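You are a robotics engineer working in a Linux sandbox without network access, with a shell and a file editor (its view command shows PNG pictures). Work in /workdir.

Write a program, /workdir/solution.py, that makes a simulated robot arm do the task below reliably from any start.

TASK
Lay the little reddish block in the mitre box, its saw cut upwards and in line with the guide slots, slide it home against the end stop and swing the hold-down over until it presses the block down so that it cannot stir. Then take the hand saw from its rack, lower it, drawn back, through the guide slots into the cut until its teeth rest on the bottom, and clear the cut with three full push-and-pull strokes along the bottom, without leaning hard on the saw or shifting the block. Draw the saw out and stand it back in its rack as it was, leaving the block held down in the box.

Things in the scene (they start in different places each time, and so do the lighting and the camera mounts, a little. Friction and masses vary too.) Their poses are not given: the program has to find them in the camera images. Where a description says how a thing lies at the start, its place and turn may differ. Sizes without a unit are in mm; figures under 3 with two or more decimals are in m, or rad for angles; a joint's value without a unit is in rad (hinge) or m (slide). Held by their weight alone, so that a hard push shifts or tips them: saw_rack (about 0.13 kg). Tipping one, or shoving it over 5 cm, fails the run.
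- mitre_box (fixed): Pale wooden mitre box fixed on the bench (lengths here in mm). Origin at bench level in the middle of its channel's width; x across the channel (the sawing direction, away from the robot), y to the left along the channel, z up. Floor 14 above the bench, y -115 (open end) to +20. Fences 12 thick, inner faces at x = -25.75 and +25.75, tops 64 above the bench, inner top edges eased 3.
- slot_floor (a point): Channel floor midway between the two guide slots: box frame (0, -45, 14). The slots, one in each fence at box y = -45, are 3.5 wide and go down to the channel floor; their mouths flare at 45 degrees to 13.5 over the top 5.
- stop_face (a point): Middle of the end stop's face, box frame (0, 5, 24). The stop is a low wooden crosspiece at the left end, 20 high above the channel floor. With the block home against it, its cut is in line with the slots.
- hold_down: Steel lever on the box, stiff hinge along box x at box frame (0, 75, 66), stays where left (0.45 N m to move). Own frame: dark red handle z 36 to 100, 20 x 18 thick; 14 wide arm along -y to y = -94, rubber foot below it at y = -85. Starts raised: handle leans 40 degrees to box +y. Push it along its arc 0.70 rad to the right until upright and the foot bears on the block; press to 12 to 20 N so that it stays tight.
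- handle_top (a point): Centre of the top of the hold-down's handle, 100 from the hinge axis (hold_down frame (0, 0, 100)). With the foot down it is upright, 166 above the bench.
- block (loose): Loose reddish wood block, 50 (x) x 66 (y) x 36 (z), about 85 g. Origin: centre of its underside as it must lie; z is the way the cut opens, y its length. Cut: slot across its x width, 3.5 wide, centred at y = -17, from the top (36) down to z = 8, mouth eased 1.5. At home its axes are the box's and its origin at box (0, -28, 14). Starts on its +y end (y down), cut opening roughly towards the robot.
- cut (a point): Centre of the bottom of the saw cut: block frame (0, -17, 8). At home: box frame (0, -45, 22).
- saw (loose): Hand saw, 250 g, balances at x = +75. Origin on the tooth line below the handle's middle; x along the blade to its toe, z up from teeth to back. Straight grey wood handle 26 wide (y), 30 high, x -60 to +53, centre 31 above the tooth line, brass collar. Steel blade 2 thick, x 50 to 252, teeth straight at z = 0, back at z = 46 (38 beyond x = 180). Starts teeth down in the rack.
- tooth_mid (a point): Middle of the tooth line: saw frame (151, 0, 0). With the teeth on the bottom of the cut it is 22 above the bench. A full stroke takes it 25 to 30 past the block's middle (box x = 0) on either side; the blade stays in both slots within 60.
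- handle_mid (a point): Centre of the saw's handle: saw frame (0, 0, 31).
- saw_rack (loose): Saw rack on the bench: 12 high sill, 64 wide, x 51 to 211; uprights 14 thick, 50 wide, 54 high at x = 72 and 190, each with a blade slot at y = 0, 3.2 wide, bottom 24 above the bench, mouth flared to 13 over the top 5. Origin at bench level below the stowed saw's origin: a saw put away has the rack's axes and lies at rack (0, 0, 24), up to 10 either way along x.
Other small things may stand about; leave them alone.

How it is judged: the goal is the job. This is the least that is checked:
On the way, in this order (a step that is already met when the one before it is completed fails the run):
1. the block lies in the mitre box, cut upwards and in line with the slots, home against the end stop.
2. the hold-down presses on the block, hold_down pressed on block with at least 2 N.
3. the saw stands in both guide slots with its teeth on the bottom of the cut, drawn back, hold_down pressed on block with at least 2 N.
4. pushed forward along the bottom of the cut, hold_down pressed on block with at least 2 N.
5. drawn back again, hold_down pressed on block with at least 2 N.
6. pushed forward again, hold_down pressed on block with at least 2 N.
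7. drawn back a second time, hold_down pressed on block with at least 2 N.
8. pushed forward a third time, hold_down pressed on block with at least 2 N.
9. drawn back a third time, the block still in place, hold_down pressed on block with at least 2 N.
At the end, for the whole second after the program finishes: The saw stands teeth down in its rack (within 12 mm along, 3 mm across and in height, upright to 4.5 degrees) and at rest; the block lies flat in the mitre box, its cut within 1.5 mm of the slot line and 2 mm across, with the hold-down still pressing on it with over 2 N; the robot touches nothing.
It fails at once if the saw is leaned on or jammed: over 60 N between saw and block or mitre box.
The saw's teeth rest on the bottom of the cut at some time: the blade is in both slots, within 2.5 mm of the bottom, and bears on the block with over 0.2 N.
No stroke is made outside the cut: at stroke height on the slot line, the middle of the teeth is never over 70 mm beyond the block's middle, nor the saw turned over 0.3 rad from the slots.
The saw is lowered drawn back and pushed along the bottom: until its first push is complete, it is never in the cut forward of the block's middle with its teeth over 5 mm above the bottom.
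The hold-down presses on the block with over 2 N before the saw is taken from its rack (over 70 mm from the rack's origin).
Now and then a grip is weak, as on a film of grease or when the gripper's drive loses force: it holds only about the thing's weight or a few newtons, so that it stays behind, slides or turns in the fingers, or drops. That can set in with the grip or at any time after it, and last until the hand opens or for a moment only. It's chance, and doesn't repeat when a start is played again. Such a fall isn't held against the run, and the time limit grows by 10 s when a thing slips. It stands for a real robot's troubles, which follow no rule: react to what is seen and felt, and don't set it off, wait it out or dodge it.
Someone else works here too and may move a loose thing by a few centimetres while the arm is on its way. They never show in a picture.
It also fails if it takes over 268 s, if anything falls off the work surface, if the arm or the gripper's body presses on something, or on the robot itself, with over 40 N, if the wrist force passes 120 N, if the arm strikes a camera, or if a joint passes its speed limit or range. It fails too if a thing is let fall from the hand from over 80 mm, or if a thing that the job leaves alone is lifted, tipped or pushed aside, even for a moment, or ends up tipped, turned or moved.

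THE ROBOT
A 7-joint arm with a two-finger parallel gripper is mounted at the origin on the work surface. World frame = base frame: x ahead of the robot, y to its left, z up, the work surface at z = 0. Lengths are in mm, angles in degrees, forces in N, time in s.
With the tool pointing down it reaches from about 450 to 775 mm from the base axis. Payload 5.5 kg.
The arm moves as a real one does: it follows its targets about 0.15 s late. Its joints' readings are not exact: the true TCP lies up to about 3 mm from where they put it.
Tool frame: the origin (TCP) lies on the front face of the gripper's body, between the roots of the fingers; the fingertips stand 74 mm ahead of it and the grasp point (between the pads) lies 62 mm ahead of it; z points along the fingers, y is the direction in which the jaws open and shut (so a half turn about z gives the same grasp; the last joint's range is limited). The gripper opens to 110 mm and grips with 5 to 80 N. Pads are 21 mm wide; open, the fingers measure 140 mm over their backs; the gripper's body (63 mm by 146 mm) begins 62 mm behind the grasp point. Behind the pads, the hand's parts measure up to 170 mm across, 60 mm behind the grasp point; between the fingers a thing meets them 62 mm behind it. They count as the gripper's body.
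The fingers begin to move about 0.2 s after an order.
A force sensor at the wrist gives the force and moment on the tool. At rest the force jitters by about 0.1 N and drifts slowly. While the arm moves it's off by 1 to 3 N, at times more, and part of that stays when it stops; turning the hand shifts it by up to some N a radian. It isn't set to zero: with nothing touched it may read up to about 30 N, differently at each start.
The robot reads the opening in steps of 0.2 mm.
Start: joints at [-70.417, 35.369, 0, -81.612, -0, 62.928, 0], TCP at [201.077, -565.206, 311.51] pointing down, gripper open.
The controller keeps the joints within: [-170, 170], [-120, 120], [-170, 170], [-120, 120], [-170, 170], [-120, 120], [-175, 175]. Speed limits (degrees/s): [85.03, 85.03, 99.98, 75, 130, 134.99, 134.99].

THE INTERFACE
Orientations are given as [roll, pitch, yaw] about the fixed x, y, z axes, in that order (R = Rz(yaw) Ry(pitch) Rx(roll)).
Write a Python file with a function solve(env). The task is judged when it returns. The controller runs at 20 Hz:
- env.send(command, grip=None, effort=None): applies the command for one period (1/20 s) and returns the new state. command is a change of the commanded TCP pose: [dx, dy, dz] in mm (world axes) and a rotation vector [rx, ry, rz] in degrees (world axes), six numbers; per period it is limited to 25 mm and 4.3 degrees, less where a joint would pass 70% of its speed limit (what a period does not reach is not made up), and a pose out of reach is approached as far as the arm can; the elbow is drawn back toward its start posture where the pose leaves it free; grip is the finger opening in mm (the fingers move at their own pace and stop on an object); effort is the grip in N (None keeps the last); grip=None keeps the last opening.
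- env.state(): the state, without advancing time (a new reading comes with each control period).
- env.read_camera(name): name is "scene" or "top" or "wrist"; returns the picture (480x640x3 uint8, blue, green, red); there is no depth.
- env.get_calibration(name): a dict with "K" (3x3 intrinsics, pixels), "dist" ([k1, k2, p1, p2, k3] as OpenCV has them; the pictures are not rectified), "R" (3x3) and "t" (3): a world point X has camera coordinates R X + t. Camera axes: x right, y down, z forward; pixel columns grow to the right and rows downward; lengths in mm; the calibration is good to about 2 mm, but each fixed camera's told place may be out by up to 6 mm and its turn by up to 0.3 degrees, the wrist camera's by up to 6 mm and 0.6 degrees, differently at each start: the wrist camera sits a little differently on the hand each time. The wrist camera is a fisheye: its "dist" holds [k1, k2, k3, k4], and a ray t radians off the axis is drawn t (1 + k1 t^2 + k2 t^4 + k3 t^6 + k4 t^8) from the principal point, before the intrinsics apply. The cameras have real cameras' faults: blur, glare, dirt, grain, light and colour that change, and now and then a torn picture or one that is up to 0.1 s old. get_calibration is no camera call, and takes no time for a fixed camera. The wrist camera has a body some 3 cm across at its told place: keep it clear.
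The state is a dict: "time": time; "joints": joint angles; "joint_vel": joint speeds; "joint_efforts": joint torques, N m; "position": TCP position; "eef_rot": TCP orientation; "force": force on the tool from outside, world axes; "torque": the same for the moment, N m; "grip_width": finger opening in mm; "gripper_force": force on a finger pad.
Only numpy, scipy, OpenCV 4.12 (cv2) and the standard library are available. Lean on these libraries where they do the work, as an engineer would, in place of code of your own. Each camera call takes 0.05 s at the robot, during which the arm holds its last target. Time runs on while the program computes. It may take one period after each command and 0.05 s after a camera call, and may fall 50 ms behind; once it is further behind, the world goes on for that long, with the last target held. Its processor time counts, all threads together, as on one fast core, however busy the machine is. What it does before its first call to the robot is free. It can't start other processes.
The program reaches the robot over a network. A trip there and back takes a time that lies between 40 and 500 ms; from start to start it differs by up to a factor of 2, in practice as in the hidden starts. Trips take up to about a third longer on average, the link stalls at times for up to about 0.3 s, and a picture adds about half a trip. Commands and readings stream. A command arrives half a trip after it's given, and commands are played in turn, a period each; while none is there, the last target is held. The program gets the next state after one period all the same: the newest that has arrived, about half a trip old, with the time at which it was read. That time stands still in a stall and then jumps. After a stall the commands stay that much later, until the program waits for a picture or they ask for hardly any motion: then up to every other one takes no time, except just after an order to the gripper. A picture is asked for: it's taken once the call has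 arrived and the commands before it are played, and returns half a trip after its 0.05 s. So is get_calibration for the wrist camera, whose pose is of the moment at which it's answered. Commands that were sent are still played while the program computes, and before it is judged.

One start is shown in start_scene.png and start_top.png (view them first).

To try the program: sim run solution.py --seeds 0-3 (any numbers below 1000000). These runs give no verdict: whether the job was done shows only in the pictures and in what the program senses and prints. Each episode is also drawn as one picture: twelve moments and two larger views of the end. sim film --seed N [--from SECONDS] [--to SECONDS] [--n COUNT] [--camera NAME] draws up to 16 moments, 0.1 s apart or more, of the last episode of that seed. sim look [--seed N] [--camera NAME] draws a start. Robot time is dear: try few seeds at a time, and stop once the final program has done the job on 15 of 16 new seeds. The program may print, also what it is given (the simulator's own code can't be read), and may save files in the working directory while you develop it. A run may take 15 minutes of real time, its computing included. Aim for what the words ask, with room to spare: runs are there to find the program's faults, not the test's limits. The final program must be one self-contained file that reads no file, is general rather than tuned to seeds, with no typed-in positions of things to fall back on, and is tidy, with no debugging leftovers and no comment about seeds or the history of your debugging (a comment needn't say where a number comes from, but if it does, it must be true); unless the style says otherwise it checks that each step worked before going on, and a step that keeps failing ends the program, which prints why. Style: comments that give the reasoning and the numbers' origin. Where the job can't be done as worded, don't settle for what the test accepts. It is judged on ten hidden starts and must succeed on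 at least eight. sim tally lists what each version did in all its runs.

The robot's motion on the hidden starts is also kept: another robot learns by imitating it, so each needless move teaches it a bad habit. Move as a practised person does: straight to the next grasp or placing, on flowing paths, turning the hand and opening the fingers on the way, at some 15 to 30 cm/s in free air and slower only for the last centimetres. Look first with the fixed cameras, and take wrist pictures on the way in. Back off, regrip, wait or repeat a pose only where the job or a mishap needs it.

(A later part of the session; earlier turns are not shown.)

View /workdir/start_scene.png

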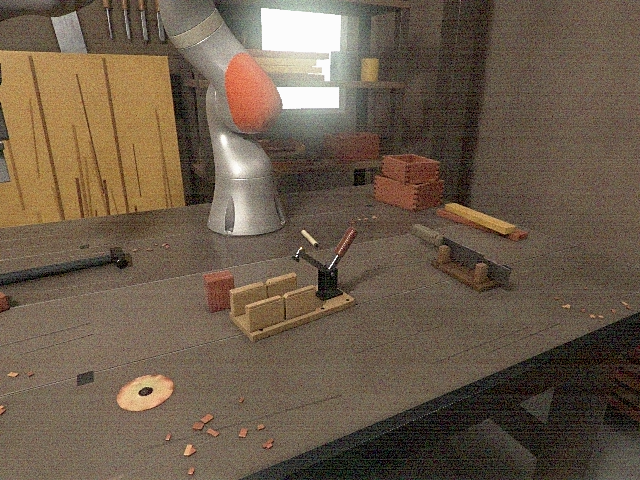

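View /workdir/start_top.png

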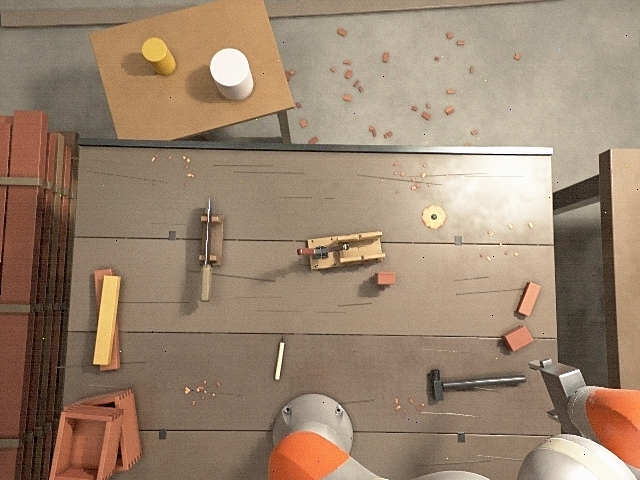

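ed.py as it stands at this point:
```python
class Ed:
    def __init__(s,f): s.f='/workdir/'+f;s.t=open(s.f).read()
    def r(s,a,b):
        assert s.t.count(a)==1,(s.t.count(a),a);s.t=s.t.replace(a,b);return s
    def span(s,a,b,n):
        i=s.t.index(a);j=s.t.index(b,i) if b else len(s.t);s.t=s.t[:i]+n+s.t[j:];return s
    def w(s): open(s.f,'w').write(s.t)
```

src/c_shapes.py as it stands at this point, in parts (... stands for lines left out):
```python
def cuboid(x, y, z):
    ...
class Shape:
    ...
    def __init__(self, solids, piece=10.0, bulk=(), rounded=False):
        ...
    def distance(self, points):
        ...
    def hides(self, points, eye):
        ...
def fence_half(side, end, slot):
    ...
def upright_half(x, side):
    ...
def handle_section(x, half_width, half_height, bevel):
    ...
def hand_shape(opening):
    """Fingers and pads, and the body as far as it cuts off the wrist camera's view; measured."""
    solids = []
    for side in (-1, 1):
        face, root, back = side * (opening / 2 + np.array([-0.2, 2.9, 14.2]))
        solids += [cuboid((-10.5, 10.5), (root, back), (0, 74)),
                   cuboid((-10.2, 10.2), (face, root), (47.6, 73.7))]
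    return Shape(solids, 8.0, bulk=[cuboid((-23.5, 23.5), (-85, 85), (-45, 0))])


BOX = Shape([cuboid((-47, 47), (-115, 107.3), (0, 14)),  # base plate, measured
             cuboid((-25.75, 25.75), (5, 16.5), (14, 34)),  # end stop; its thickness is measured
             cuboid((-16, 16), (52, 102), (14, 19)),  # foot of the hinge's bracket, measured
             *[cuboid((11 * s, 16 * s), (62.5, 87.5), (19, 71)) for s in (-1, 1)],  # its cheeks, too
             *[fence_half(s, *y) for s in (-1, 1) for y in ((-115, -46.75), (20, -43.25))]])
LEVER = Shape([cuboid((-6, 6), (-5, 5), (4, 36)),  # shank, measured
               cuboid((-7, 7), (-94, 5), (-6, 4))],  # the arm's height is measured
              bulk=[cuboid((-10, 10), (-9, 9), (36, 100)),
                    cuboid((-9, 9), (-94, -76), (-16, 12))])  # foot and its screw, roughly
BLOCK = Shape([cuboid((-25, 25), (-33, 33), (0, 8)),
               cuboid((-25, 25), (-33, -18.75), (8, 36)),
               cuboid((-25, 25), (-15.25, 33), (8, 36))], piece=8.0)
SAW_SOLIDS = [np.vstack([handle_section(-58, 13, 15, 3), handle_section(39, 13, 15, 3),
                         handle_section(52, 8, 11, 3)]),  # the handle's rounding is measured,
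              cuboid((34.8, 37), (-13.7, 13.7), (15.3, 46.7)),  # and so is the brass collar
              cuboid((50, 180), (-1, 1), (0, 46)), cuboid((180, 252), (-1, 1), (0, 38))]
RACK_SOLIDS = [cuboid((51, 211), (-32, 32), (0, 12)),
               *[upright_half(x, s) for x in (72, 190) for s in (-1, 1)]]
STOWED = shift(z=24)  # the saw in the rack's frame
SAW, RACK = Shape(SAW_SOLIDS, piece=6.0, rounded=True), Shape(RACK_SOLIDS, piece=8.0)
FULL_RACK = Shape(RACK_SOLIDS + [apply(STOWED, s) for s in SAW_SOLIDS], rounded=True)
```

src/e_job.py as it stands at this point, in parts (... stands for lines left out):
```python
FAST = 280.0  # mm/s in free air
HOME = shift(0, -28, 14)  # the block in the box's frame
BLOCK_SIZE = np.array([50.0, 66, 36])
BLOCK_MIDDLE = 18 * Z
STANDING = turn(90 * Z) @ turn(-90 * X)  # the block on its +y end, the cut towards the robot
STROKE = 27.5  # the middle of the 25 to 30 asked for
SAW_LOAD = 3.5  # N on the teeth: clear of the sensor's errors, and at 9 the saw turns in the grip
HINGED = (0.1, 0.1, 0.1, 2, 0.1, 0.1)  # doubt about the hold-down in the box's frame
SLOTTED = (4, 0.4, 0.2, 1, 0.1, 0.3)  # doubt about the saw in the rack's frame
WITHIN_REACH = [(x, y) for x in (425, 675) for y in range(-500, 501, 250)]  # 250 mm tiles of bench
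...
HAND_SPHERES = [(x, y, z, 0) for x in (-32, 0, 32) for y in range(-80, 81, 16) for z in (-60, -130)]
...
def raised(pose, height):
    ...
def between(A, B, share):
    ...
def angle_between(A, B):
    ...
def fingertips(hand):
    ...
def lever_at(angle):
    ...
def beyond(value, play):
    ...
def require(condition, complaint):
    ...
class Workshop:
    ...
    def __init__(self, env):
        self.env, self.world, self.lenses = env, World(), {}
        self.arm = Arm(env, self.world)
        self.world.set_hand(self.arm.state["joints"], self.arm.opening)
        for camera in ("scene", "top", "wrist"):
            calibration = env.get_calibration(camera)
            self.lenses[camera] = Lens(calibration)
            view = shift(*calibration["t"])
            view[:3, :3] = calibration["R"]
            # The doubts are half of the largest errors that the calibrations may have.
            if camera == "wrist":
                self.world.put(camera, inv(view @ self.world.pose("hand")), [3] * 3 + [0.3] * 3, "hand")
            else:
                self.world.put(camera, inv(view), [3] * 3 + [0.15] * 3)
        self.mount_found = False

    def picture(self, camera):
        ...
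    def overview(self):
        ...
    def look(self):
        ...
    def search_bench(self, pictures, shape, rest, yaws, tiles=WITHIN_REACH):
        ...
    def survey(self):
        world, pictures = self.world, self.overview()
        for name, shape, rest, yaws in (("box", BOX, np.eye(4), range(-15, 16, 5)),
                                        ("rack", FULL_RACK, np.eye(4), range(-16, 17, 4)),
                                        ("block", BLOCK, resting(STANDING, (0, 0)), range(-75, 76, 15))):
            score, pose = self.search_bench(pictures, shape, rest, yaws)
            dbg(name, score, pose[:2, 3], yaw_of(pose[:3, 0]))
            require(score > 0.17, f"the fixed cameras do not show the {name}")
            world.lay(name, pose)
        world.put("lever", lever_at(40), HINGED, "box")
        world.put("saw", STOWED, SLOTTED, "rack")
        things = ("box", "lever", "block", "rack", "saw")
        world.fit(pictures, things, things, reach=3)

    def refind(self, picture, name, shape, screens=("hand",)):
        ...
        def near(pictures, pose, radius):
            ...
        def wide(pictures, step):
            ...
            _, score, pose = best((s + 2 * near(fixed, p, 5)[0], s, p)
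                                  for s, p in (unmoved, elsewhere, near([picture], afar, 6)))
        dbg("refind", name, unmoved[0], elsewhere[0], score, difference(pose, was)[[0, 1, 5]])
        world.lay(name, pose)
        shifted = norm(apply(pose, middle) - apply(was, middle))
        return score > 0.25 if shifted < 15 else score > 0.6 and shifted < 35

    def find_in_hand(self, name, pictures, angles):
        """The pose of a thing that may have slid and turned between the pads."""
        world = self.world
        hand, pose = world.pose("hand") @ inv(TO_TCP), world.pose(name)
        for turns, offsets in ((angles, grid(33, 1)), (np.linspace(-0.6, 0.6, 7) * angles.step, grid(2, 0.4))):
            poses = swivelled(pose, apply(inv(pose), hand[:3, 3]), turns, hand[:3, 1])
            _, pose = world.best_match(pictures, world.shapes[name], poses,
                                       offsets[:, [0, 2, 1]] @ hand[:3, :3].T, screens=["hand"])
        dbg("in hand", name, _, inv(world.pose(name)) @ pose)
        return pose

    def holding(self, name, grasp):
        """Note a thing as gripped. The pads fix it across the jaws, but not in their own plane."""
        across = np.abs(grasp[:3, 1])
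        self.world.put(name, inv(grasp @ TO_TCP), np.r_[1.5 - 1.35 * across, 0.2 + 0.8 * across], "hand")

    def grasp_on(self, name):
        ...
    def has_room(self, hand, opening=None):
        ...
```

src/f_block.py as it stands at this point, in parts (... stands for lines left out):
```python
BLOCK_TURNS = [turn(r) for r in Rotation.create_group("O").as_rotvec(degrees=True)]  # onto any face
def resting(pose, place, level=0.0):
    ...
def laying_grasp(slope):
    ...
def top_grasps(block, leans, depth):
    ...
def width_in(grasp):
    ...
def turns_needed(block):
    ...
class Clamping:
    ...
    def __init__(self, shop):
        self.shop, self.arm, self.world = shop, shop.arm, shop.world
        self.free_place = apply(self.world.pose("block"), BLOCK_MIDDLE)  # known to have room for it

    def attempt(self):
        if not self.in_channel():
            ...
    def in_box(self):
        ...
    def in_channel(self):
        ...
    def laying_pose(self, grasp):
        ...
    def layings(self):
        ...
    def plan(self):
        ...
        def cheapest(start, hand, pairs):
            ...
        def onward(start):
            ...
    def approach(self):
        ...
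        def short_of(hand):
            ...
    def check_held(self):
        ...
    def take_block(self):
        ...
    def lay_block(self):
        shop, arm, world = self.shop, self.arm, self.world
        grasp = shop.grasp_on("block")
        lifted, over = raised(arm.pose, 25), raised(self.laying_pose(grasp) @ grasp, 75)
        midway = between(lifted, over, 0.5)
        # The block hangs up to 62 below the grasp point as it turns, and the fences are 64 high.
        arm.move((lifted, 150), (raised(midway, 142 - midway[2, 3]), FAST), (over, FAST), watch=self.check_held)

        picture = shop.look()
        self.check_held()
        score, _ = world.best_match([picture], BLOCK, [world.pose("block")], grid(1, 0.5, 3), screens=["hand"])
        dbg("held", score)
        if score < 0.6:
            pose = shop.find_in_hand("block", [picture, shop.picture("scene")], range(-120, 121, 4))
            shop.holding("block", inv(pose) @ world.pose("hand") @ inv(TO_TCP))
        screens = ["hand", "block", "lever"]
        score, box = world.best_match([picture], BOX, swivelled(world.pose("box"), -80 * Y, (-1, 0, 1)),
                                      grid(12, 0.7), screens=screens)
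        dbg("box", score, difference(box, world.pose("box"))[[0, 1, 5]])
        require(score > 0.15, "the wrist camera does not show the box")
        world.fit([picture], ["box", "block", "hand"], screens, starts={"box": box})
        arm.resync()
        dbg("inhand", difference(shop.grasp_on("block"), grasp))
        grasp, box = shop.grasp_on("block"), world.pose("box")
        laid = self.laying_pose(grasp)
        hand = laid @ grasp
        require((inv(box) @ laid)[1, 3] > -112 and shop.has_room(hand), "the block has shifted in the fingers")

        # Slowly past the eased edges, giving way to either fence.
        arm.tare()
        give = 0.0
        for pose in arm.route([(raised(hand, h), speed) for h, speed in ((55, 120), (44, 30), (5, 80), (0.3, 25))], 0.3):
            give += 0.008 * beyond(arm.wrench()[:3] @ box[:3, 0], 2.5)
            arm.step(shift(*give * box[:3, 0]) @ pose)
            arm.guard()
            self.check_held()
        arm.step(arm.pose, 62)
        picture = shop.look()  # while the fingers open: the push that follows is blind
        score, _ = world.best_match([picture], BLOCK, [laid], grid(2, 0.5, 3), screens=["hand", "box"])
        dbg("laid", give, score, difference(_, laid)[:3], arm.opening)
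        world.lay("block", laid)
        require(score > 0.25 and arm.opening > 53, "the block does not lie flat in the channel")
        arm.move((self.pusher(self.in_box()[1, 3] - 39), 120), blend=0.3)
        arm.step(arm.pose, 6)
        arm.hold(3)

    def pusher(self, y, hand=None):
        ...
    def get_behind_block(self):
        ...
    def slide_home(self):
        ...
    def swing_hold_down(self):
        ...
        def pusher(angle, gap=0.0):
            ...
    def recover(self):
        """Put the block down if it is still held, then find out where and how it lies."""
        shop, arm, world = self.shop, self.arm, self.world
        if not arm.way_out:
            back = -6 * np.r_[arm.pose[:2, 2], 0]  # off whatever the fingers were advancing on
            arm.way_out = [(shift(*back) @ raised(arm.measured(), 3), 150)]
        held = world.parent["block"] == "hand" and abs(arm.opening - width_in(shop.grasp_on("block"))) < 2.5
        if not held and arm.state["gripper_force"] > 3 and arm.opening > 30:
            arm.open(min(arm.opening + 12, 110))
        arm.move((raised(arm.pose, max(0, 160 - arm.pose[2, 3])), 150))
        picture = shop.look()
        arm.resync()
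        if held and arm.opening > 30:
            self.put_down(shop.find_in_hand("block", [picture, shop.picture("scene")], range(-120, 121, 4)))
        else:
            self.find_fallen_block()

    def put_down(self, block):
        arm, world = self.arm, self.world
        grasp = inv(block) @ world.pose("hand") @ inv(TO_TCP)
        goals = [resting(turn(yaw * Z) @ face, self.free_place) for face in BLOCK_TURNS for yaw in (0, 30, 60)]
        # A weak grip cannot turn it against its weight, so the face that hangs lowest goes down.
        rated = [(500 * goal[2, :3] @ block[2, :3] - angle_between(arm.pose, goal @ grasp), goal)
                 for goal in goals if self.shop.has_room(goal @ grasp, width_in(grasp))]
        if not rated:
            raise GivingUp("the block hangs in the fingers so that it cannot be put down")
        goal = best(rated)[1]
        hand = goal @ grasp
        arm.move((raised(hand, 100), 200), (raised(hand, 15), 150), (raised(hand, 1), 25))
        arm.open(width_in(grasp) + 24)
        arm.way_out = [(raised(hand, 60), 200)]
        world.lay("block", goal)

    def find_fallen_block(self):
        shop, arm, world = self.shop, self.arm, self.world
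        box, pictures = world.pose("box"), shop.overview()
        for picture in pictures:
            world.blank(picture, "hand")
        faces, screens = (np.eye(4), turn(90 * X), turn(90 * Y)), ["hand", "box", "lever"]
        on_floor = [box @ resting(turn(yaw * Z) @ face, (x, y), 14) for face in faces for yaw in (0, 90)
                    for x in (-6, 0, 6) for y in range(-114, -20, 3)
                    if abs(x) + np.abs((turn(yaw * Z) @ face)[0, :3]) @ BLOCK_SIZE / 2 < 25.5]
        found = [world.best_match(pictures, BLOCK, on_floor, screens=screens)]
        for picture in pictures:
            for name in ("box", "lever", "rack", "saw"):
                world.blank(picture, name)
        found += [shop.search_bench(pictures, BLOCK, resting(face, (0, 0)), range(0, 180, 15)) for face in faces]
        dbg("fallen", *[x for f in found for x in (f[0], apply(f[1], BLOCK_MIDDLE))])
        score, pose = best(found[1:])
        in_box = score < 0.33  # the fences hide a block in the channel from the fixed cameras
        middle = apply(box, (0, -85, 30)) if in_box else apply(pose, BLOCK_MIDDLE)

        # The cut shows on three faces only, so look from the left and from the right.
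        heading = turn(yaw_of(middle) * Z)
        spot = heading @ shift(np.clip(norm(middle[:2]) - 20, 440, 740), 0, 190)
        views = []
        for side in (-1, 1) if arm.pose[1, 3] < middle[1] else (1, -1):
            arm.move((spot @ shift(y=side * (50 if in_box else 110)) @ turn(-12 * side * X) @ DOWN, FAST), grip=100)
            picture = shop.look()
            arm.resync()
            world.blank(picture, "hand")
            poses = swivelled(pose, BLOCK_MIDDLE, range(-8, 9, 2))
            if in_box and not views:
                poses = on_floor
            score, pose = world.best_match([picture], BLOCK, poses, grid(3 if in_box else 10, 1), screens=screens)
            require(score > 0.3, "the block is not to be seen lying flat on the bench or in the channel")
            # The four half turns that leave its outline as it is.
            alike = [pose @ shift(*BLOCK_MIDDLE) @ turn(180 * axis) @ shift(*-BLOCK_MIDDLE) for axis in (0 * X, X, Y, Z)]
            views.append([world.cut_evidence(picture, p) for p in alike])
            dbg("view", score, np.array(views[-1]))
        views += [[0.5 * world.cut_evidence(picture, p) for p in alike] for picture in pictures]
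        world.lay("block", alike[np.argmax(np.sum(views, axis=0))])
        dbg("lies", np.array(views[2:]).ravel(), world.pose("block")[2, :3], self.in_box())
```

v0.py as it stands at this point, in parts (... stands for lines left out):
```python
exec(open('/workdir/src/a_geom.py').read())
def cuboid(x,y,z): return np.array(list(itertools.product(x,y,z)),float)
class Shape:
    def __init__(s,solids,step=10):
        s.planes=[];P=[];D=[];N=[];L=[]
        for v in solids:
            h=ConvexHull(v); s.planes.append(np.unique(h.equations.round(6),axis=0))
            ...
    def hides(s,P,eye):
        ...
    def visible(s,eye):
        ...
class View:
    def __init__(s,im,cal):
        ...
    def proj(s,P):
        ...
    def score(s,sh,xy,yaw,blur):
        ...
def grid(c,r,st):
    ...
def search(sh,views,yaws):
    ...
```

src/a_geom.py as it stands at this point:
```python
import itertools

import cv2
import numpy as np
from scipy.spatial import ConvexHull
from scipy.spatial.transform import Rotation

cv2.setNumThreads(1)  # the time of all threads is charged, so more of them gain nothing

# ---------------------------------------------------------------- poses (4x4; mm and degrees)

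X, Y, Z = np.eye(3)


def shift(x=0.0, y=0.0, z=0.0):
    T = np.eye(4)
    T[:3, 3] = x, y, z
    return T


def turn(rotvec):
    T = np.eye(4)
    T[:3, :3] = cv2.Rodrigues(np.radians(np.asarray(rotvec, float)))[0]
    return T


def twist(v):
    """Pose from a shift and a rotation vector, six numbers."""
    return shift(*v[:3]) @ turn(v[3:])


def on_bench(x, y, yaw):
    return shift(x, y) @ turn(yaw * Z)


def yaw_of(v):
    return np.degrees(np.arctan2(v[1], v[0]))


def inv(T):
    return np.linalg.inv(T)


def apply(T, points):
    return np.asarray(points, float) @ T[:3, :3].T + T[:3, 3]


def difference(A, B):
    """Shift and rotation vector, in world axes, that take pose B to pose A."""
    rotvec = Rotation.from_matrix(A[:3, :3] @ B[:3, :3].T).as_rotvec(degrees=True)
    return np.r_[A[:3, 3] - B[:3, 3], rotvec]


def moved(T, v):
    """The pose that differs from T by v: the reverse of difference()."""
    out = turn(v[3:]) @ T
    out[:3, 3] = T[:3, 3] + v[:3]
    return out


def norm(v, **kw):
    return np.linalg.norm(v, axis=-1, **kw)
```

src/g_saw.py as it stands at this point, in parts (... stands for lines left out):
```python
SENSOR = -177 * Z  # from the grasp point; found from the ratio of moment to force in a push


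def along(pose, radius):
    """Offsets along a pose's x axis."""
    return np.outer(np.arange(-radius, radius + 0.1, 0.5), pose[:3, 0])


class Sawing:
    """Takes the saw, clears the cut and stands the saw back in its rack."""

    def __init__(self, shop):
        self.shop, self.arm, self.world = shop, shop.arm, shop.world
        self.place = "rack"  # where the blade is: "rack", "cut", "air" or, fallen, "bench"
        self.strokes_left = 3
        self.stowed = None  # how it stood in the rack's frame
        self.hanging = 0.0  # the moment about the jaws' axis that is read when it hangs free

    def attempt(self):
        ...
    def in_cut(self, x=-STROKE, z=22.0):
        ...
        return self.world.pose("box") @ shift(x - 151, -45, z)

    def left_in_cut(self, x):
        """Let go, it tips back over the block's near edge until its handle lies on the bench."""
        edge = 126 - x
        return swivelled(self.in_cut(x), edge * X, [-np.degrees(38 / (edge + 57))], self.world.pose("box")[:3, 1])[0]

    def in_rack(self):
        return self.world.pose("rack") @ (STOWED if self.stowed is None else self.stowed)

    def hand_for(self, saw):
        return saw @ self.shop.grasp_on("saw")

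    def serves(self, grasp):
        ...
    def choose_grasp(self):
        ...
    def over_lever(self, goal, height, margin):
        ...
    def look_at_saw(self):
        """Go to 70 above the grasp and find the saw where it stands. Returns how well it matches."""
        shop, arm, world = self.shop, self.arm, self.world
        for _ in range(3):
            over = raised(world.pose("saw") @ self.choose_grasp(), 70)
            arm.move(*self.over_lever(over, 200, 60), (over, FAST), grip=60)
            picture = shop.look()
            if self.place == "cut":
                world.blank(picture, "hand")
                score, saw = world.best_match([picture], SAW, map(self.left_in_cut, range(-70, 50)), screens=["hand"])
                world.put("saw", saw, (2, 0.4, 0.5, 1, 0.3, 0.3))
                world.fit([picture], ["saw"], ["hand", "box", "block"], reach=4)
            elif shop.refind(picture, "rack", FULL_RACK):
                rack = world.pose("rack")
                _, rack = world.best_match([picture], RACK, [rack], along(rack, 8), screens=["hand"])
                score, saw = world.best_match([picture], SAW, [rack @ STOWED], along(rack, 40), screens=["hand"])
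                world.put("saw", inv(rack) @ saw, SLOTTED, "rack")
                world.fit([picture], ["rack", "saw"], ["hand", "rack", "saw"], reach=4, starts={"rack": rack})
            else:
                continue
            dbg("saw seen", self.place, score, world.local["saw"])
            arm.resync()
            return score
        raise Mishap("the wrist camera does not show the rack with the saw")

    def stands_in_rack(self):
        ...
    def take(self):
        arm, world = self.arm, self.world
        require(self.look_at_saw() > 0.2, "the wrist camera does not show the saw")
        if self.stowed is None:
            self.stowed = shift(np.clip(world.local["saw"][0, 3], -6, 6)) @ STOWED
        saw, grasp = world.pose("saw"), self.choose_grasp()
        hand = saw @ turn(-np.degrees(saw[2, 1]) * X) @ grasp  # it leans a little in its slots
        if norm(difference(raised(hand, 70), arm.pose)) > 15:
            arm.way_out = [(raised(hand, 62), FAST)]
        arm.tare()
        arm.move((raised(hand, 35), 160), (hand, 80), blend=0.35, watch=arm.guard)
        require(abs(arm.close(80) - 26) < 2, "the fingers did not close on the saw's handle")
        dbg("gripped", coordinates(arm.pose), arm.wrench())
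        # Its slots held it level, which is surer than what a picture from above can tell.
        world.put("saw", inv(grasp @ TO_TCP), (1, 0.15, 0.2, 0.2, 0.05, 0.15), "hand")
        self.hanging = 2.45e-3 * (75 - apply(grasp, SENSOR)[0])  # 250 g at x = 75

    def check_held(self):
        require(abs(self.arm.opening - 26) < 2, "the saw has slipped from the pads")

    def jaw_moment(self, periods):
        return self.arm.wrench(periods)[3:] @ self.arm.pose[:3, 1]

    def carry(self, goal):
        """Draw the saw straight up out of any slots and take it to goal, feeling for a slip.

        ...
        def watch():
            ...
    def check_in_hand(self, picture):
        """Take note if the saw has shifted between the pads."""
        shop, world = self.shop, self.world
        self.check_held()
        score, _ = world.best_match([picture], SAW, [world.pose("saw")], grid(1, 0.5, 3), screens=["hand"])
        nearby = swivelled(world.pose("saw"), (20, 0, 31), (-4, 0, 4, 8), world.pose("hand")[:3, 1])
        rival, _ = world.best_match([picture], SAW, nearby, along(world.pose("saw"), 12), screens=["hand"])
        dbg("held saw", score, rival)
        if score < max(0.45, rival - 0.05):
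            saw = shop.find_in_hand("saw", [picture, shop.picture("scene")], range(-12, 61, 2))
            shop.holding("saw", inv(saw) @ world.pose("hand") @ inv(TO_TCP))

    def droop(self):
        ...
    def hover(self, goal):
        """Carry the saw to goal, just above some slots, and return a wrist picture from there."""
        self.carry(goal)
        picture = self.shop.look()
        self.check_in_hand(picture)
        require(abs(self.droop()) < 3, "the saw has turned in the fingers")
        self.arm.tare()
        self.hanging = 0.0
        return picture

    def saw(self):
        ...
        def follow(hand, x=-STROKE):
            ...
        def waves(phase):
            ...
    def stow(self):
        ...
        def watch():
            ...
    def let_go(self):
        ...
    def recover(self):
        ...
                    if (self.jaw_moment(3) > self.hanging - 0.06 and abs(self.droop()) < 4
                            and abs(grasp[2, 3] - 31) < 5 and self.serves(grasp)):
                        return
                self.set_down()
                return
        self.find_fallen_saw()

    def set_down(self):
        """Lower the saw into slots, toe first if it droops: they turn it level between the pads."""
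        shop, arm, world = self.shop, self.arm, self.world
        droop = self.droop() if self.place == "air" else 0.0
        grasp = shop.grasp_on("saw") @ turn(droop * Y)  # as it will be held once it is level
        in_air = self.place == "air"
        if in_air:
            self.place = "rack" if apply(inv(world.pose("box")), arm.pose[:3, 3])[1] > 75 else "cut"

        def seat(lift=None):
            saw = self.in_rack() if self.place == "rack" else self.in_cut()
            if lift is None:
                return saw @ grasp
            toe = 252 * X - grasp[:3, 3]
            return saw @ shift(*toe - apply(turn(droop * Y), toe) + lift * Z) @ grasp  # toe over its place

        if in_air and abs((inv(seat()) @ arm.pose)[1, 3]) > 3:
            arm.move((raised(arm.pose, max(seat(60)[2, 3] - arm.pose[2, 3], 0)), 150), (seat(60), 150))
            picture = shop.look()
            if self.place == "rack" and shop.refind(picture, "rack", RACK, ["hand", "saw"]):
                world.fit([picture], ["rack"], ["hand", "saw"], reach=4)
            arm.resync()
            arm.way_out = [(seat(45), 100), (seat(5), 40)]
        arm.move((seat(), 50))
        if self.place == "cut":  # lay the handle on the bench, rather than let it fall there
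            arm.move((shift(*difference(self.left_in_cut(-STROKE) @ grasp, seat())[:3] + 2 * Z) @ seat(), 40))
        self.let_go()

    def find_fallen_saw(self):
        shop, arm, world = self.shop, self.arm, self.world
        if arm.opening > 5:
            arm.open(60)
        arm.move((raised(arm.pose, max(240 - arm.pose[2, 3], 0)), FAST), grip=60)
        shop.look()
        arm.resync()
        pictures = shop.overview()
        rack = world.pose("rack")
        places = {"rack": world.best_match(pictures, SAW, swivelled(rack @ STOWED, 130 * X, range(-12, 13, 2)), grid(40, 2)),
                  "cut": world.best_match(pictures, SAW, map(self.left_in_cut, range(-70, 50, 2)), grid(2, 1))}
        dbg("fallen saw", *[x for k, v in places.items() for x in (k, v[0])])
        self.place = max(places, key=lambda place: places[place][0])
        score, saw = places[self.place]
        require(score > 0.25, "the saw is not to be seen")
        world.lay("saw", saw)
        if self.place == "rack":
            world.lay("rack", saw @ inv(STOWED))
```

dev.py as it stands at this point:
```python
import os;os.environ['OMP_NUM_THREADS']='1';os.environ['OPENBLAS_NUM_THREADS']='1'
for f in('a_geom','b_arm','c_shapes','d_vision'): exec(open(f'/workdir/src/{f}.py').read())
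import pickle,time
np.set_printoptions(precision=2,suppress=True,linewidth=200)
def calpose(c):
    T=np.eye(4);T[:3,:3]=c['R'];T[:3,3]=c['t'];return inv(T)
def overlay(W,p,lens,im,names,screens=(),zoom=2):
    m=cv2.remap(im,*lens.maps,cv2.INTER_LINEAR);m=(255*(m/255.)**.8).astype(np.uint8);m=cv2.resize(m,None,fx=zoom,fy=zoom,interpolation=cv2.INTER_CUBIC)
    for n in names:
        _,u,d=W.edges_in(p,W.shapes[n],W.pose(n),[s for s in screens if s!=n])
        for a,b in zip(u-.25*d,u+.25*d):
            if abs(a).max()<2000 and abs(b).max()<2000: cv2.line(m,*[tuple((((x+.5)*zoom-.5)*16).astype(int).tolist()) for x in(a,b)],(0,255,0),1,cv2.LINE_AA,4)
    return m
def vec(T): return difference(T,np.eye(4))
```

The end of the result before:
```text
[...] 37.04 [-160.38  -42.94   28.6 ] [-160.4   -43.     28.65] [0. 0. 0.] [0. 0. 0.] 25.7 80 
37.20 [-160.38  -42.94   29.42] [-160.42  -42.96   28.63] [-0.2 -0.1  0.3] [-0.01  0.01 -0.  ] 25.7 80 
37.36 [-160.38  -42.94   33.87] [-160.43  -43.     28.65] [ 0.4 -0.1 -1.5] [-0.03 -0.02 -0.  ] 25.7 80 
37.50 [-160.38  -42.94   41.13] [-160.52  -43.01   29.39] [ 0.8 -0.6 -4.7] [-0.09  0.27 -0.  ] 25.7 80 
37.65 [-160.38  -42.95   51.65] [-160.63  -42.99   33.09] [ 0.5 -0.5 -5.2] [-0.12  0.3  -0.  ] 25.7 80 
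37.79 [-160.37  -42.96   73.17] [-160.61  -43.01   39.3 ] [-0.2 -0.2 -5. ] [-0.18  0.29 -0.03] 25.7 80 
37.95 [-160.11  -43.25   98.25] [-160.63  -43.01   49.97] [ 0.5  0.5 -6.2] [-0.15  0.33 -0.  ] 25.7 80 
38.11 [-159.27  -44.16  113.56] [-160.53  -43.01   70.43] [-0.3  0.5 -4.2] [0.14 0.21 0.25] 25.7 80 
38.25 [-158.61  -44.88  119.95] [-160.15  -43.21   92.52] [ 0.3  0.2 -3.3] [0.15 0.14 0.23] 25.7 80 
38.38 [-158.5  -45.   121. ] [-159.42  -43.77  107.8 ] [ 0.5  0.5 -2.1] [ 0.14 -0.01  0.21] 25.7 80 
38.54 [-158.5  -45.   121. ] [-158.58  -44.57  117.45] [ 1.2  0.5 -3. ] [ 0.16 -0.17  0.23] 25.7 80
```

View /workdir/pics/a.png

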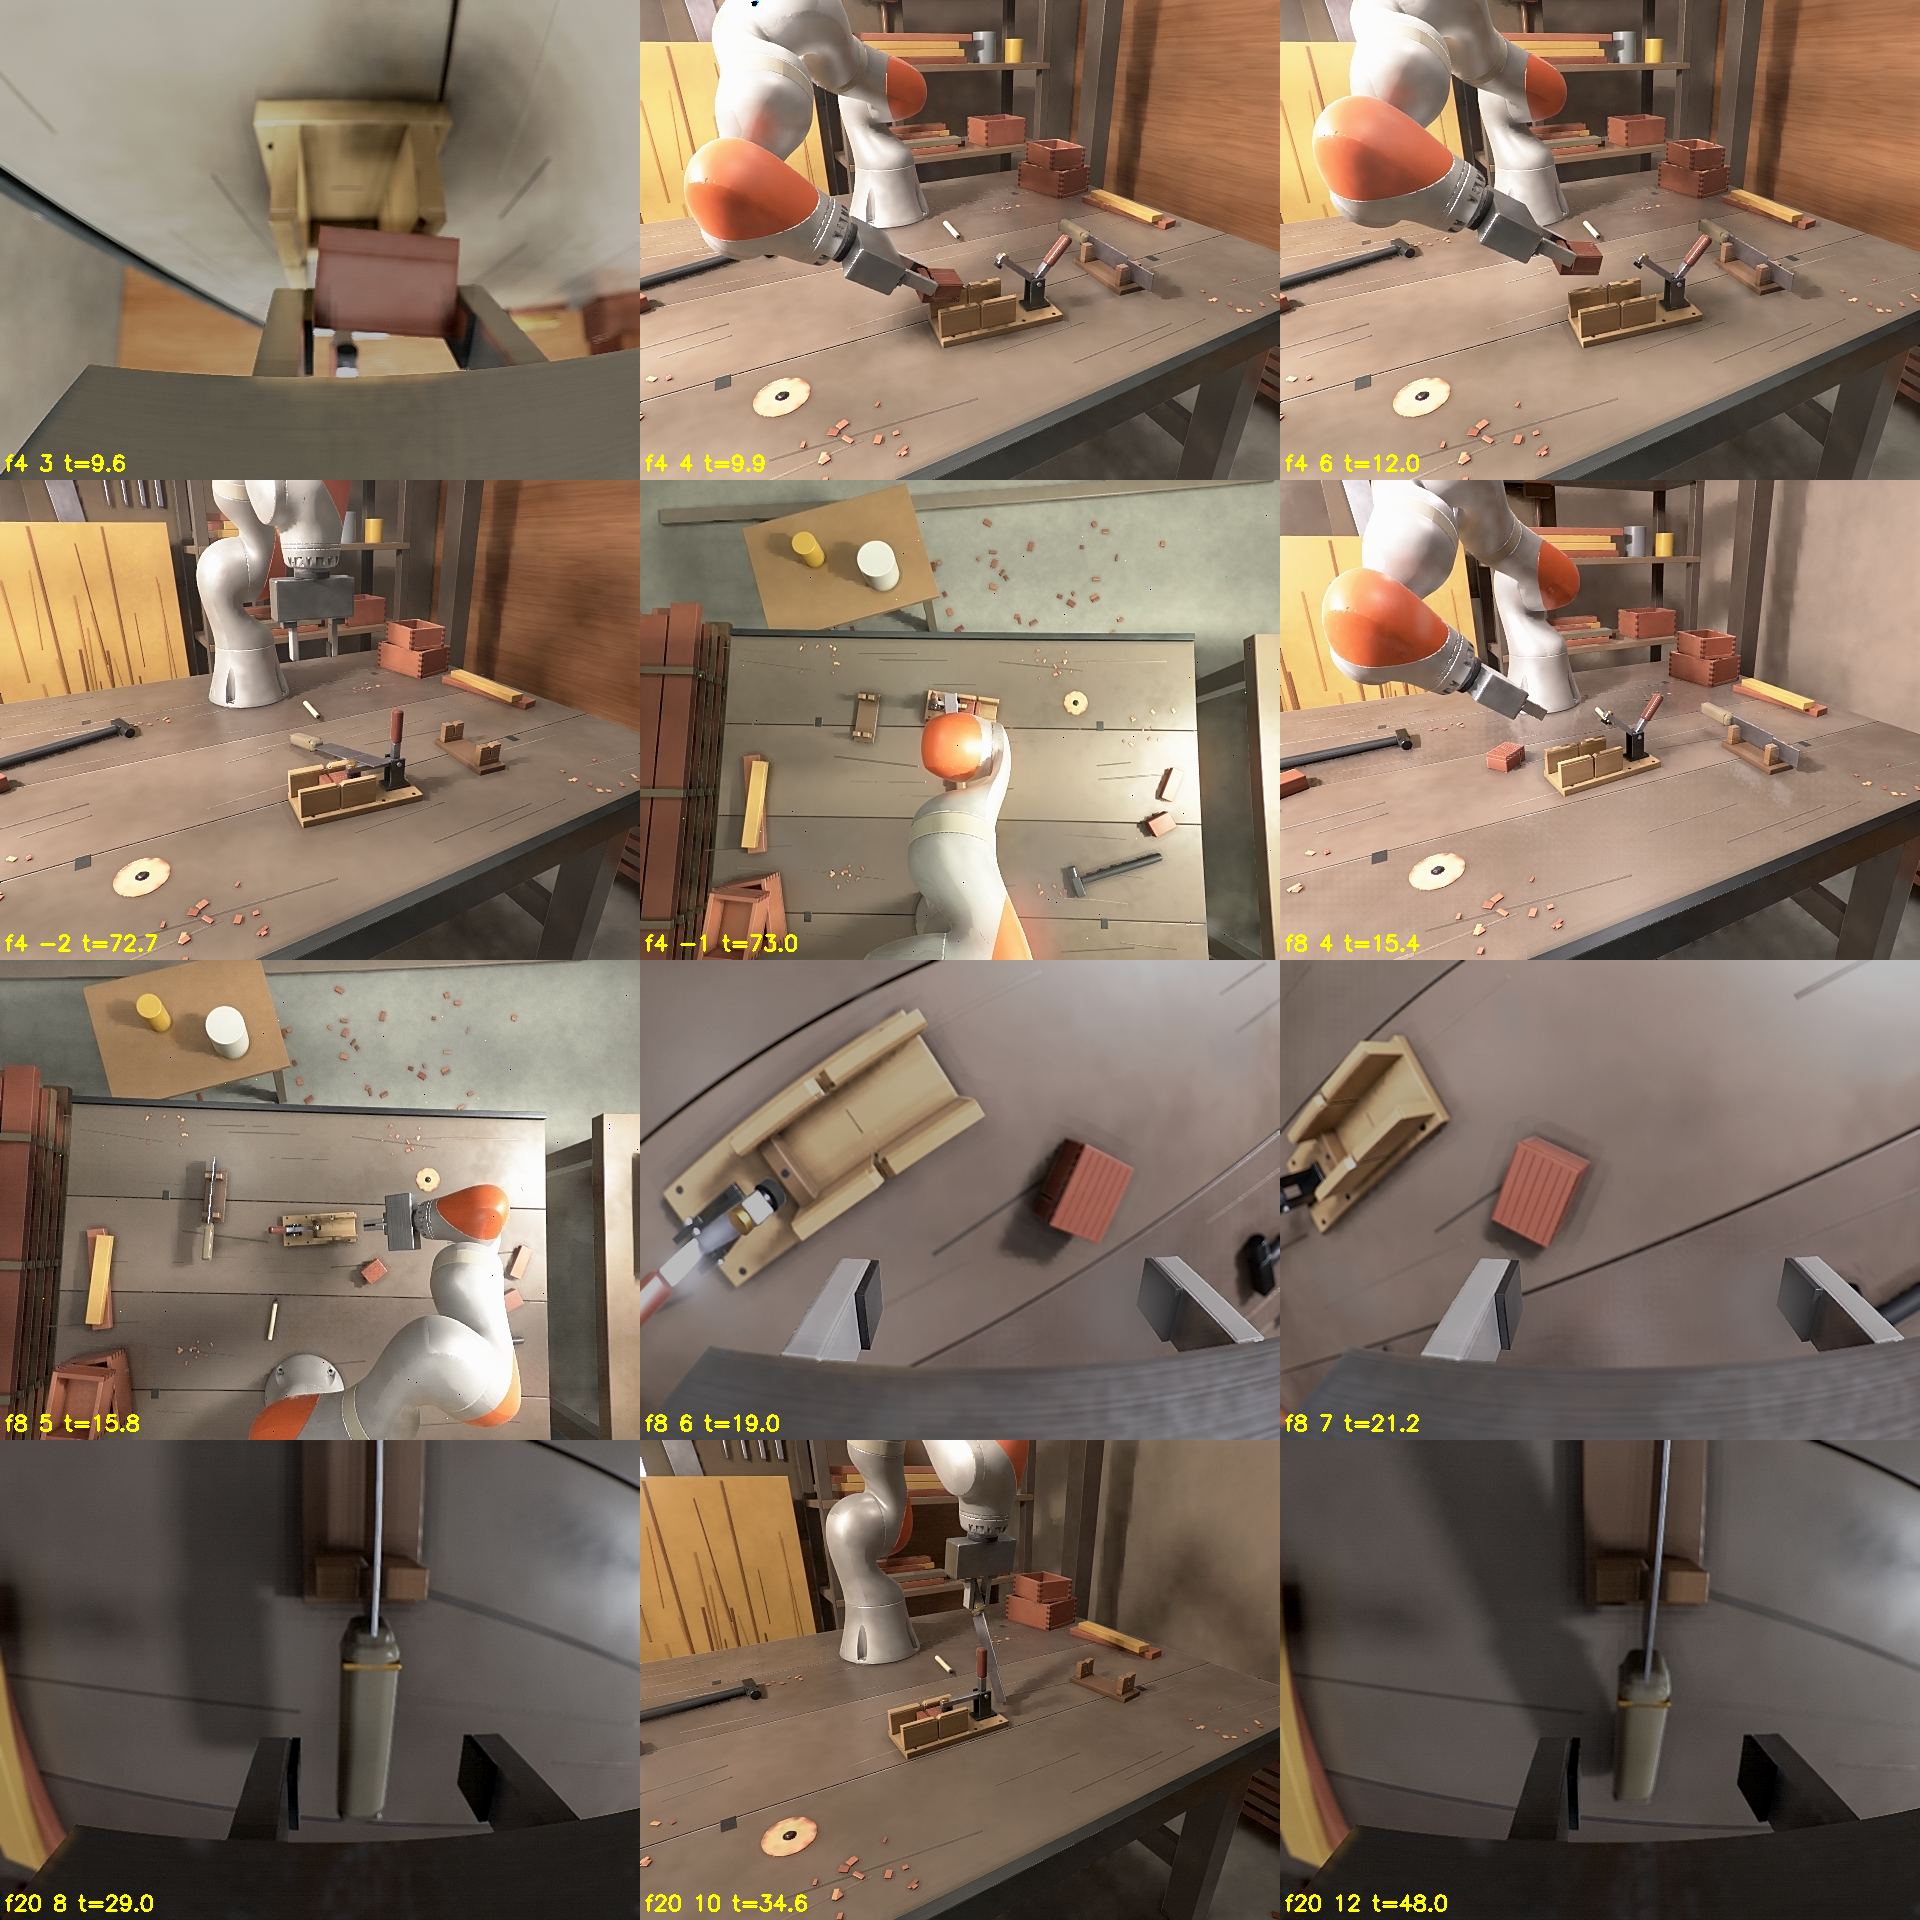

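```bash
cd /workdir; python3 - <<'E'
from ed import Ed
Ed('src/c_shapes.py').r("SAW_SOLIDS = [np","UNCUT_BLOCK = Shape([cuboid((-25, 25), (-33, 33), (0, 36))], piece=5.0)\nSAW_SOLIDS = [np").w()
e=Ed('src/d_vision.py')
e.span("    def blank","    def match",'''    def silhouette(self, picture, shape, pose):
        mask = np.zeros_like(picture.valid)
        for corners in shape.solids:
            cv2.fillConvexPoly(mask, cv2.convexHull(np.int32(self.project(picture, apply(pose, corners)) + 0.5)), 1)
        return mask

    def blank(self, picture, name):
        """Wipe a thing's own edges from the picture, so that searches cannot lock on to them."""
        mask = cv2.dilate(self.silhouette(picture, self.shapes[name], self.pose(name)), np.ones((5, 5))) > 0
        picture.edges[mask] = picture.spread_edges[mask] = 0

    def redness(self, picture, block):
        """The correlation of the block's silhouette with red, within 70 mm of it in the picture."""
        middle = apply(block, 18 * Z)
        radius = 70 * picture.K[0, 0] / norm(middle - self.pose(picture.camera)[:3, 3])
        pixels = (self.project(picture, middle) + grid(radius, radius / 30)[:, :2])[None]
        inside, hidden = (sample(self.silhouette(picture, *thing), pixels, cv2.INTER_NEAREST)[0]
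                          for thing in ((UNCUT_BLOCK, block), (self.shapes["hand"], self.pose("hand"))))
        seen = picture.shows(pixels[0]) & (hidden == 0)
        light, red, yellow = (sample(picture.lab, pixels)[0, seen] - (0, 384, 384)).T
        if not 10 < inside[seen].sum() < seen.sum():
            return 0.0
        return np.nan_to_num(np.corrcoef(inside[seen], (red - 0.2 * yellow) / (light + 40))[0, 1])

''').w()
e=Ed('src/e_job.py')
e.span("    def find_in_hand","    def holding",'''    def find_in_hand(self, name, picture, angles):
        """Find a held thing that may have slid, and turned by any of the angles, between the pads.
        The wrist camera sees it end on, so the scene camera's side view is added."""
        world, pictures = self.world, [picture, self.picture("scene")]
        hand = world.pose("hand") @ inv(TO_TCP)

        def search(pose, turns, offsets, coarse=False):
            poses = swivelled(pose, apply(inv(pose), hand[:3, 3]), turns, hand[:3, 1])
            return world.best_match(pictures, world.shapes[name], poses, offsets[:, [0, 2, 1]] @ hand[:3, :3].T,
                                    screens=["hand"], coarse=coarse)

        def rated(score, pose):
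            return score + (np.mean([world.redness(p, pose) for p in pictures]) if name == "block" else 0), pose

        rough = [rated(*search(shift(*hand[:3, :3] @ (x, 0, z)) @ world.pose(name), [angle], grid(14, 1.4), True))
                 for angle in angles for x in (-14, 14) for z in (-14, 14)]
        rough.sort(key=lambda found: -found[0])
        _, pose = best(rated(*search(pose, np.linspace(-0.6, 0.6, 5) * angles.step, grid(3, 0.5)))
                       for _, pose in rough[:6])
        dbg("in hand", name, _, inv(world.pose(name)) @ pose)
        self.holding(name, inv(pose) @ hand)

''')
e.r("world, pictures = self.world, self.overview()\n","world, pictures = self.world, self.overview()\n        self.first_pictures = pictures\n")
e.r("        self.mount_found = False\n","        self.mount_found, self.first_pictures = False, []\n")
e.w()

e=Ed('src/f_block.py')
e.r('''        if score < 0.6:
            pose = shop.find_in_hand("block", [picture, shop.picture("scene")], range(-120, 121, 4))
            shop.holding("block", inv(pose) @ world.pose("hand") @ inv(TO_TCP))
''','''        if score < 0.55:
            shop.find_in_hand("block", picture, range(-120, 121, 6))
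''')
e.r('''            self.put_down(shop.find_in_hand("block", [picture, shop.picture("scene")], range(-120, 121, 4)))''','''            shop.find_in_hand("block", picture, range(-120, 121, 6))
            self.put_down()''')
e.r('''    def put_down(self, block):
        arm, world = self.arm, self.world
        grasp = inv(block) @ world.pose("hand") @ inv(TO_TCP)
''','''    def put_down(self):
        arm, world = self.arm, self.world
        block, grasp = world.pose("block"), self.shop.grasp_on("block")
''')
e.r('''        arm.move((raised(hand, 100), 200), (raised(hand, 15), 150), (raised(hand, 1), 25))
''','''        arm.move((raised(hand, 100), 200), (raised(hand, 15), 150), (raised(hand, 1.5), 25))
''')
e.r("  # known to have room for it\n","  # known to have room for it\n        for picture in shop.first_pictures:\n            self.world.blank(picture, \"block\")\n")
e.span("    def find_fallen_block",None,'''    def find_fallen_block(self):
        shop, arm, world = self.shop, self.arm, self.world
        box, pictures = world.pose("box"), shop.overview()
        # Edges that were there at the start, a look-alike brick's for one, are not the block's.
        for picture, first in zip(pictures, shop.first_pictures):
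            old = (norm(first.edges) > 0.4) & (np.sum(picture.edges * first.edges, axis=2) > 0)
            picture.edges[old] = picture.spread_edges[old] = 0
            world.blank(picture, "hand")
        faces, screens = (np.eye(4), turn(90 * X), turn(90 * Y)), ["hand", "box", "lever"]
        mouth = apply(box, (0, -100, 0))
        tiles = [self.free_place[:2], mouth[:2], (self.free_place + mouth)[:2] / 2]  # along its way
        score, pose = best(shop.search_bench(pictures, UNCUT_BLOCK, resting(face, (0, 0)), range(0, 180, 15), tiles)
                           for face in faces)
        dbg("fallen", score, apply(pose, BLOCK_MIDDLE), [round(world.redness(p, pose), 2) for p in pictures])
        # The fences hide a block in the channel from the fixed cameras.
        on_bench = max(world.redness(p, pose) for p in pictures) > 0.5 and BOX.distance(apply(inv(box) @ pose, BLOCK_MIDDLE)) > 14
        if on_bench:
            middle = apply(pose, BLOCK_MIDDLE)
            poses = [resting(turn(yaw * Z) @ face, middle) for face in faces for yaw in range(0, 180, 6)]
        else:
            middle = mouth
            poses = [box @ resting(turn(yaw * Z) @ face, (0, y), 14) for face in faces for yaw in (-10, 0, 10, 80, 90, 100)
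                     for y in (-100, -70, -40) if np.abs((turn(yaw * Z) @ face)[0, :3]) @ BLOCK_SIZE < 51.5]

        # The cut shows on three faces only, so look from the left and from the right.
        spot = turn(yaw_of(middle) * Z) @ shift(np.clip(norm(middle[:2]) - 20, 440, 740), 0, 190)
        evidence, nearer = np.zeros(4), 1 if arm.pose[1, 3] > middle[1] else -1
        for side in (nearer, -nearer):
            arm.move((spot @ shift(y=side * (110 if on_bench else 50)) @ turn(-12 * side * X) @ DOWN, FAST), grip=100)
            picture = shop.look()
            arm.resync()
            world.blank(picture, "hand")
            if side == nearer:
                rough = [world.best_match([picture], UNCUT_BLOCK, [p], grid(18, 1.5), screens=screens, coarse=True) for p in poses]
                _, pose = best((s + world.redness(picture, p), p) for s, p in rough)
            score, pose = world.best_match([picture], UNCUT_BLOCK, swivelled(pose, BLOCK_MIDDLE, range(-5, 6)),
                                           grid(4, 0.7), screens=screens)
            dbg("view", score, world.redness(picture, pose))
            require(score > 0.45, "the block is not seen to lie flat on the bench or in the channel")
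            # The half turns that leave its outline as it is.
            alike = [pose @ shift(*BLOCK_MIDDLE) @ turn(180 * axis) @ shift(*-BLOCK_MIDDLE) for axis in (0 * X, X, Y, Z)]
            evidence += [world.cut_evidence(picture, p) for p in alike]
        evidence += [sum(0.5 * world.cut_evidence(picture, p) for picture in pictures) for p in alike]
        world.lay("block", alike[evidence.argmax()])
        dbg("lies", evidence, world.pose("block")[2, :3], self.in_box())

''').w()
Ed('src/a_geom.py').r('''def on_bench(x, y, yaw):
    return shift(x, y) @ turn(yaw * Z)


''','').w()

e=Ed('src/g_saw.py')
e.r('''            saw = shop.find_in_hand("saw", [picture, shop.picture("scene")], range(-12, 61, 2))
            shop.holding("saw", inv(saw) @ world.pose("hand") @ inv(TO_TCP))
''','''            shop.find_in_hand("saw", picture, range(-15, 91, 3))
''')
e.r('''class Sawing:''','''def at_rest(saw, edge):
    """A level saw in slots whose bottom begins at its x = edge, once it is let go: if it balances
    behind there, it tips back until the end of its handle lies on the bench."""
    angle = np.degrees((saw[2, 3] + 16) / (edge + 57)) if edge > 75 else 0.0
    return swivelled(saw, edge * X, [-angle], saw[:3, 1])[0]


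class Sawing:''')
e.span('        """Let go, it tips back','    def in_rack','''        return at_rest(self.in_cut(x), 126 - x)

''')
e.r('''[rack @ STOWED], along(rack, 40), screens=["hand"])''','''[at_rest(rack @ shift(x) @ STOWED, 65 - x)
                                                              for x in range(-40, -10, 2)], screens=["hand"])
                score, saw = best([(score, saw), world.best_match([picture], SAW, [rack @ shift(12) @ STOWED],
                                                                  along(rack, 24), screens=["hand"])])''')
e.r('''self.hanging = 2.45e-3 * (75 - apply(grasp, SENSOR)[0])  # 250 g at x = 75''','''arm_of_weight = (apply(saw, (75, 0, 26)) - apply(hand, SENSOR)) @ np.cross(hand[:3, 1], Z)
        self.hanging = 2.45e-3 * arm_of_weight + self.leaning_moment()  # its 250 g''')
e.span("    def jaw_moment","    def carry",'''    def leaning_moment(self):
        """What the weight of hand and saw takes off the moment as the hand leans (measured)."""
        return 2.05 * self.arm.measured()[2, 0]

    def jaw_moment(self, periods):
        """The moment about the jaws' axis, toe down, as it would be read with the hand upright."""
        return self.arm.wrench(periods)[3:] @ self.arm.measured()[:3, 1] + self.leaning_moment()

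''')
e.r("        self.hanging = 0.0\n        return picture","        self.hanging = self.leaning_moment()\n        return picture")
e.span("    def set_down","    def find_fallen_saw",'''    def set_down(self):
        """Lower the saw back into the slots that it is in, or else into the rack's, and let go."""
        shop, arm, world = self.shop, self.arm, self.world
        if self.place == "air":
            self.place = "rack" if self.droop() > 20 or self.past_lever() else "cut"
            droop = self.droop()
        else:
            droop = 0.0
        grasp = shop.grasp_on("saw") @ turn(droop * Y)  # as it will be held once it is level

        def seat(angle=0.0):
            """The hand when the saw, drooping by angle, bears on the far slot's bottom (x = 200).
            Beyond 26 degrees its toe is on the bench instead; it is dragged, as pushed it would jam."""
            level = world.pose("rack") @ shift(4) @ STOWED if self.place == "rack" else self.in_cut()
            more = max(angle - 26, 0)
            saw, = swivelled(level @ shift(more / 2), 200 * X, [angle - more], level[:3, 1])
            saw, = swivelled(saw, 252 * X, [more], level[:3, 1])
            return shift(*difference(saw @ grasp, level @ grasp)[:3]) @ level @ grasp

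        droop = max(droop, 0)
        if abs((inv(seat()) @ arm.pose)[1, 3]) > 4:  # not on the slots' line
            above = raised(seat(droop), 85)
            height = 225 + 232 * np.sin(np.radians(droop))
            arm.way_out = [(raised(arm.pose, max(above[2, 3] - arm.pose[2, 3], 0)), 150)]
            if self.past_lever() != (self.place == "rack"):
                arm.way_out = [(raised(arm.pose, max(height - arm.pose[2, 3], 0)), 150)]
            arm.move(*self.over_lever(above, height, 40), (above, 200), blend=0.7, watch=self.check_held)
            picture = shop.look()
            if self.place == "rack" and shop.refind(picture, "rack", RACK, ["hand", "saw"]):
                world.fit([picture], ["rack"], ["hand", "saw"], reach=4)
            arm.resync()
            arm.way_out = [(raised(seat(droop), 55), 120), (seat(droop), 45)]
        # The slots turn it level between the pads.
        arm.move(*[(seat(angle), 60) for angle in np.linspace(droop, 0, 10)[1:]])
        if self.place == "cut":  # lay the handle on the bench, rather than let it fall there
            arm.move((shift(*difference(self.left_in_cut(-STROKE) @ grasp, seat())[:3] + 2 * Z) @ seat(), 40))
        self.let_go()

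    def past_lever(self):
        """Whether the hand is on the rack's side of the hold-down's handle."""
        return apply(inv(self.world.pose("box")), self.arm.pose[:3, 3])[1] > 75

''').w()
E
cat > rp.py <<'E'
import os;os.environ['OMP_NUM_THREADS']='1';os.environ['OPENBLAS_NUM_THREADS']='1'
import glob,pickle,time
for f in sorted(glob.glob('/workdir/src/*.py')): exec(open(f).read())
np.set_printoptions(precision=2,suppress=True,linewidth=200)
def dbg(*a): print('  ',*[difference(x,np.eye(4)) if getattr(x,'shape',0)==(4,4) else round(float(x),2) if isinstance(x,(float,np.floating)) else x for x in a])
class Env:
    def __init__(s,R): s.R=R;s.i=0;s.st=R['pics'][0][2]
    def state(s): return s.st
    def get_calibration(s,n): return s.R[n+'_cal']
    def read_camera(s,n):
        while s.R['pics'][s.i][0]!=n: s.i+=1
        _,im,s.st=s.R['pics'][s.i];s.i+=1;return im
    def send(s,*a,**k): return s.st
Arm.move=lambda *a,**k:None;Arm.settle=lambda s:None
def load(f,i,quiet=True):
    global dbg
    R=pickle.load(open(f,'rb'));e=Env(R);shop=Workshop(e);d=dbg;dbg=lambda*a:0;shop.survey();dbg=d;c=Clamping(shop)
    idx,_,_,loc,par=[x for x in R['fits'] if max(x[0])<i][-1];shop.world.local,shop.world.parent=dict(loc),dict(par);shop.mount_found=i>2
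    shop.world.joint_error=[x[5] for x in R['steps'] if x[2]['time']<R['pics'][i][2]['time']][-1];e.i=i;p=shop.look();shop.arm.pose=shop.arm.measured()
    return shop,c,p
E
cat > t6.py <<'E'
from rp import *
for f,i,sl in(('f4',3,35),('f4',5,35),('moved3',3,55),('moved3',5,55)):
    shop,c,p=load(f'keep/{f}.pkl',i);shop.holding('block',laying_grasp(sl));t=time.time();shop.find_in_hand('block',p,range(-120,121,6));print(f,i,time.time()-t)
for i in (9,13):
    shop,c,p=load('keep/f20.pkl',i);shop.holding('saw',shift(20,0,31)@turn(10*Y)@DOWN);t=time.time();shop.find_in_hand('saw',p,range(-15,91,3));print(time.time()-t,shop.grasp_on('saw')[:3,3])
for f,i in(('f4',14),('f8',3),('f4',8)):
    shop,c,p=load(f'keep/{f}.pkl',i);t=time.time()
    try:c.find_fallen_block()
    except Mishap as m:print(m)
    print(f,i,time.time()-t)
E
python3 t6.py
```

```text
   in hand block 1.35 [  0.    -1.38 -14.5   -6.     0.     0.  ]
f4 3 0.31879234313964844
   in hand block 1.34 [  0.    -1.48 -18.69  -9.6   -0.     0.  ]
f4 5 0.36103272438049316
   in hand block 1.71 [ 0.    2.99 22.38 -1.8  -0.    0.  ]
moved3 3 0.35059285163879395
   in hand block 1.77 [-0.    2.58 22.09 -1.8  -0.   -0.  ]
moved3 5 0.4004356861114502
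   in hand saw 0.6 [-21.     0.    29.33   0.    61.8    0.  ]
0.20031285285949707 [17.9   0.   36.92]
   in hand saw 0.53 [  7.07   0.   -20.    -0.   -16.8   -0.  ]
0.21208882331848145 [27.12 -0.   45.09]
   fallen 0.74 [ 579.71 -296.02   33.  ] [np.float64(0.92), np.float64(0.92)]
   view 0.92 0.97
   view 0.73 0.95
   lies [-2.25 -1.09 -2.22  1.13] [ 0. -1.  0.] [ -30.33 -316.79   32.99  -89.93   -4.13    4.13]
f4 14 0.43038201332092285
   fallen 0.7 [ 379.4  -204.76   18.  ] [np.float64(0.93), np.float64(0.91)]
   view 0.84 0.96
   view 0.84 0.97
   lies [-3.78  0.26 -1.18 -2.65] [ 0.  0. -1.] [-141.04 -163.21   35.96 -172.1   -52.74   -0.01]
f8 3 0.3935813903808594
   fallen 0.52 [ 579.65 -295.95   33.  ] [np.float64(0.94), np.float64(0.9)]
   view 0.0 0.25
the block is not seen to lie flat on the bench or in the channel
f4 8 0.3471207618713379
```

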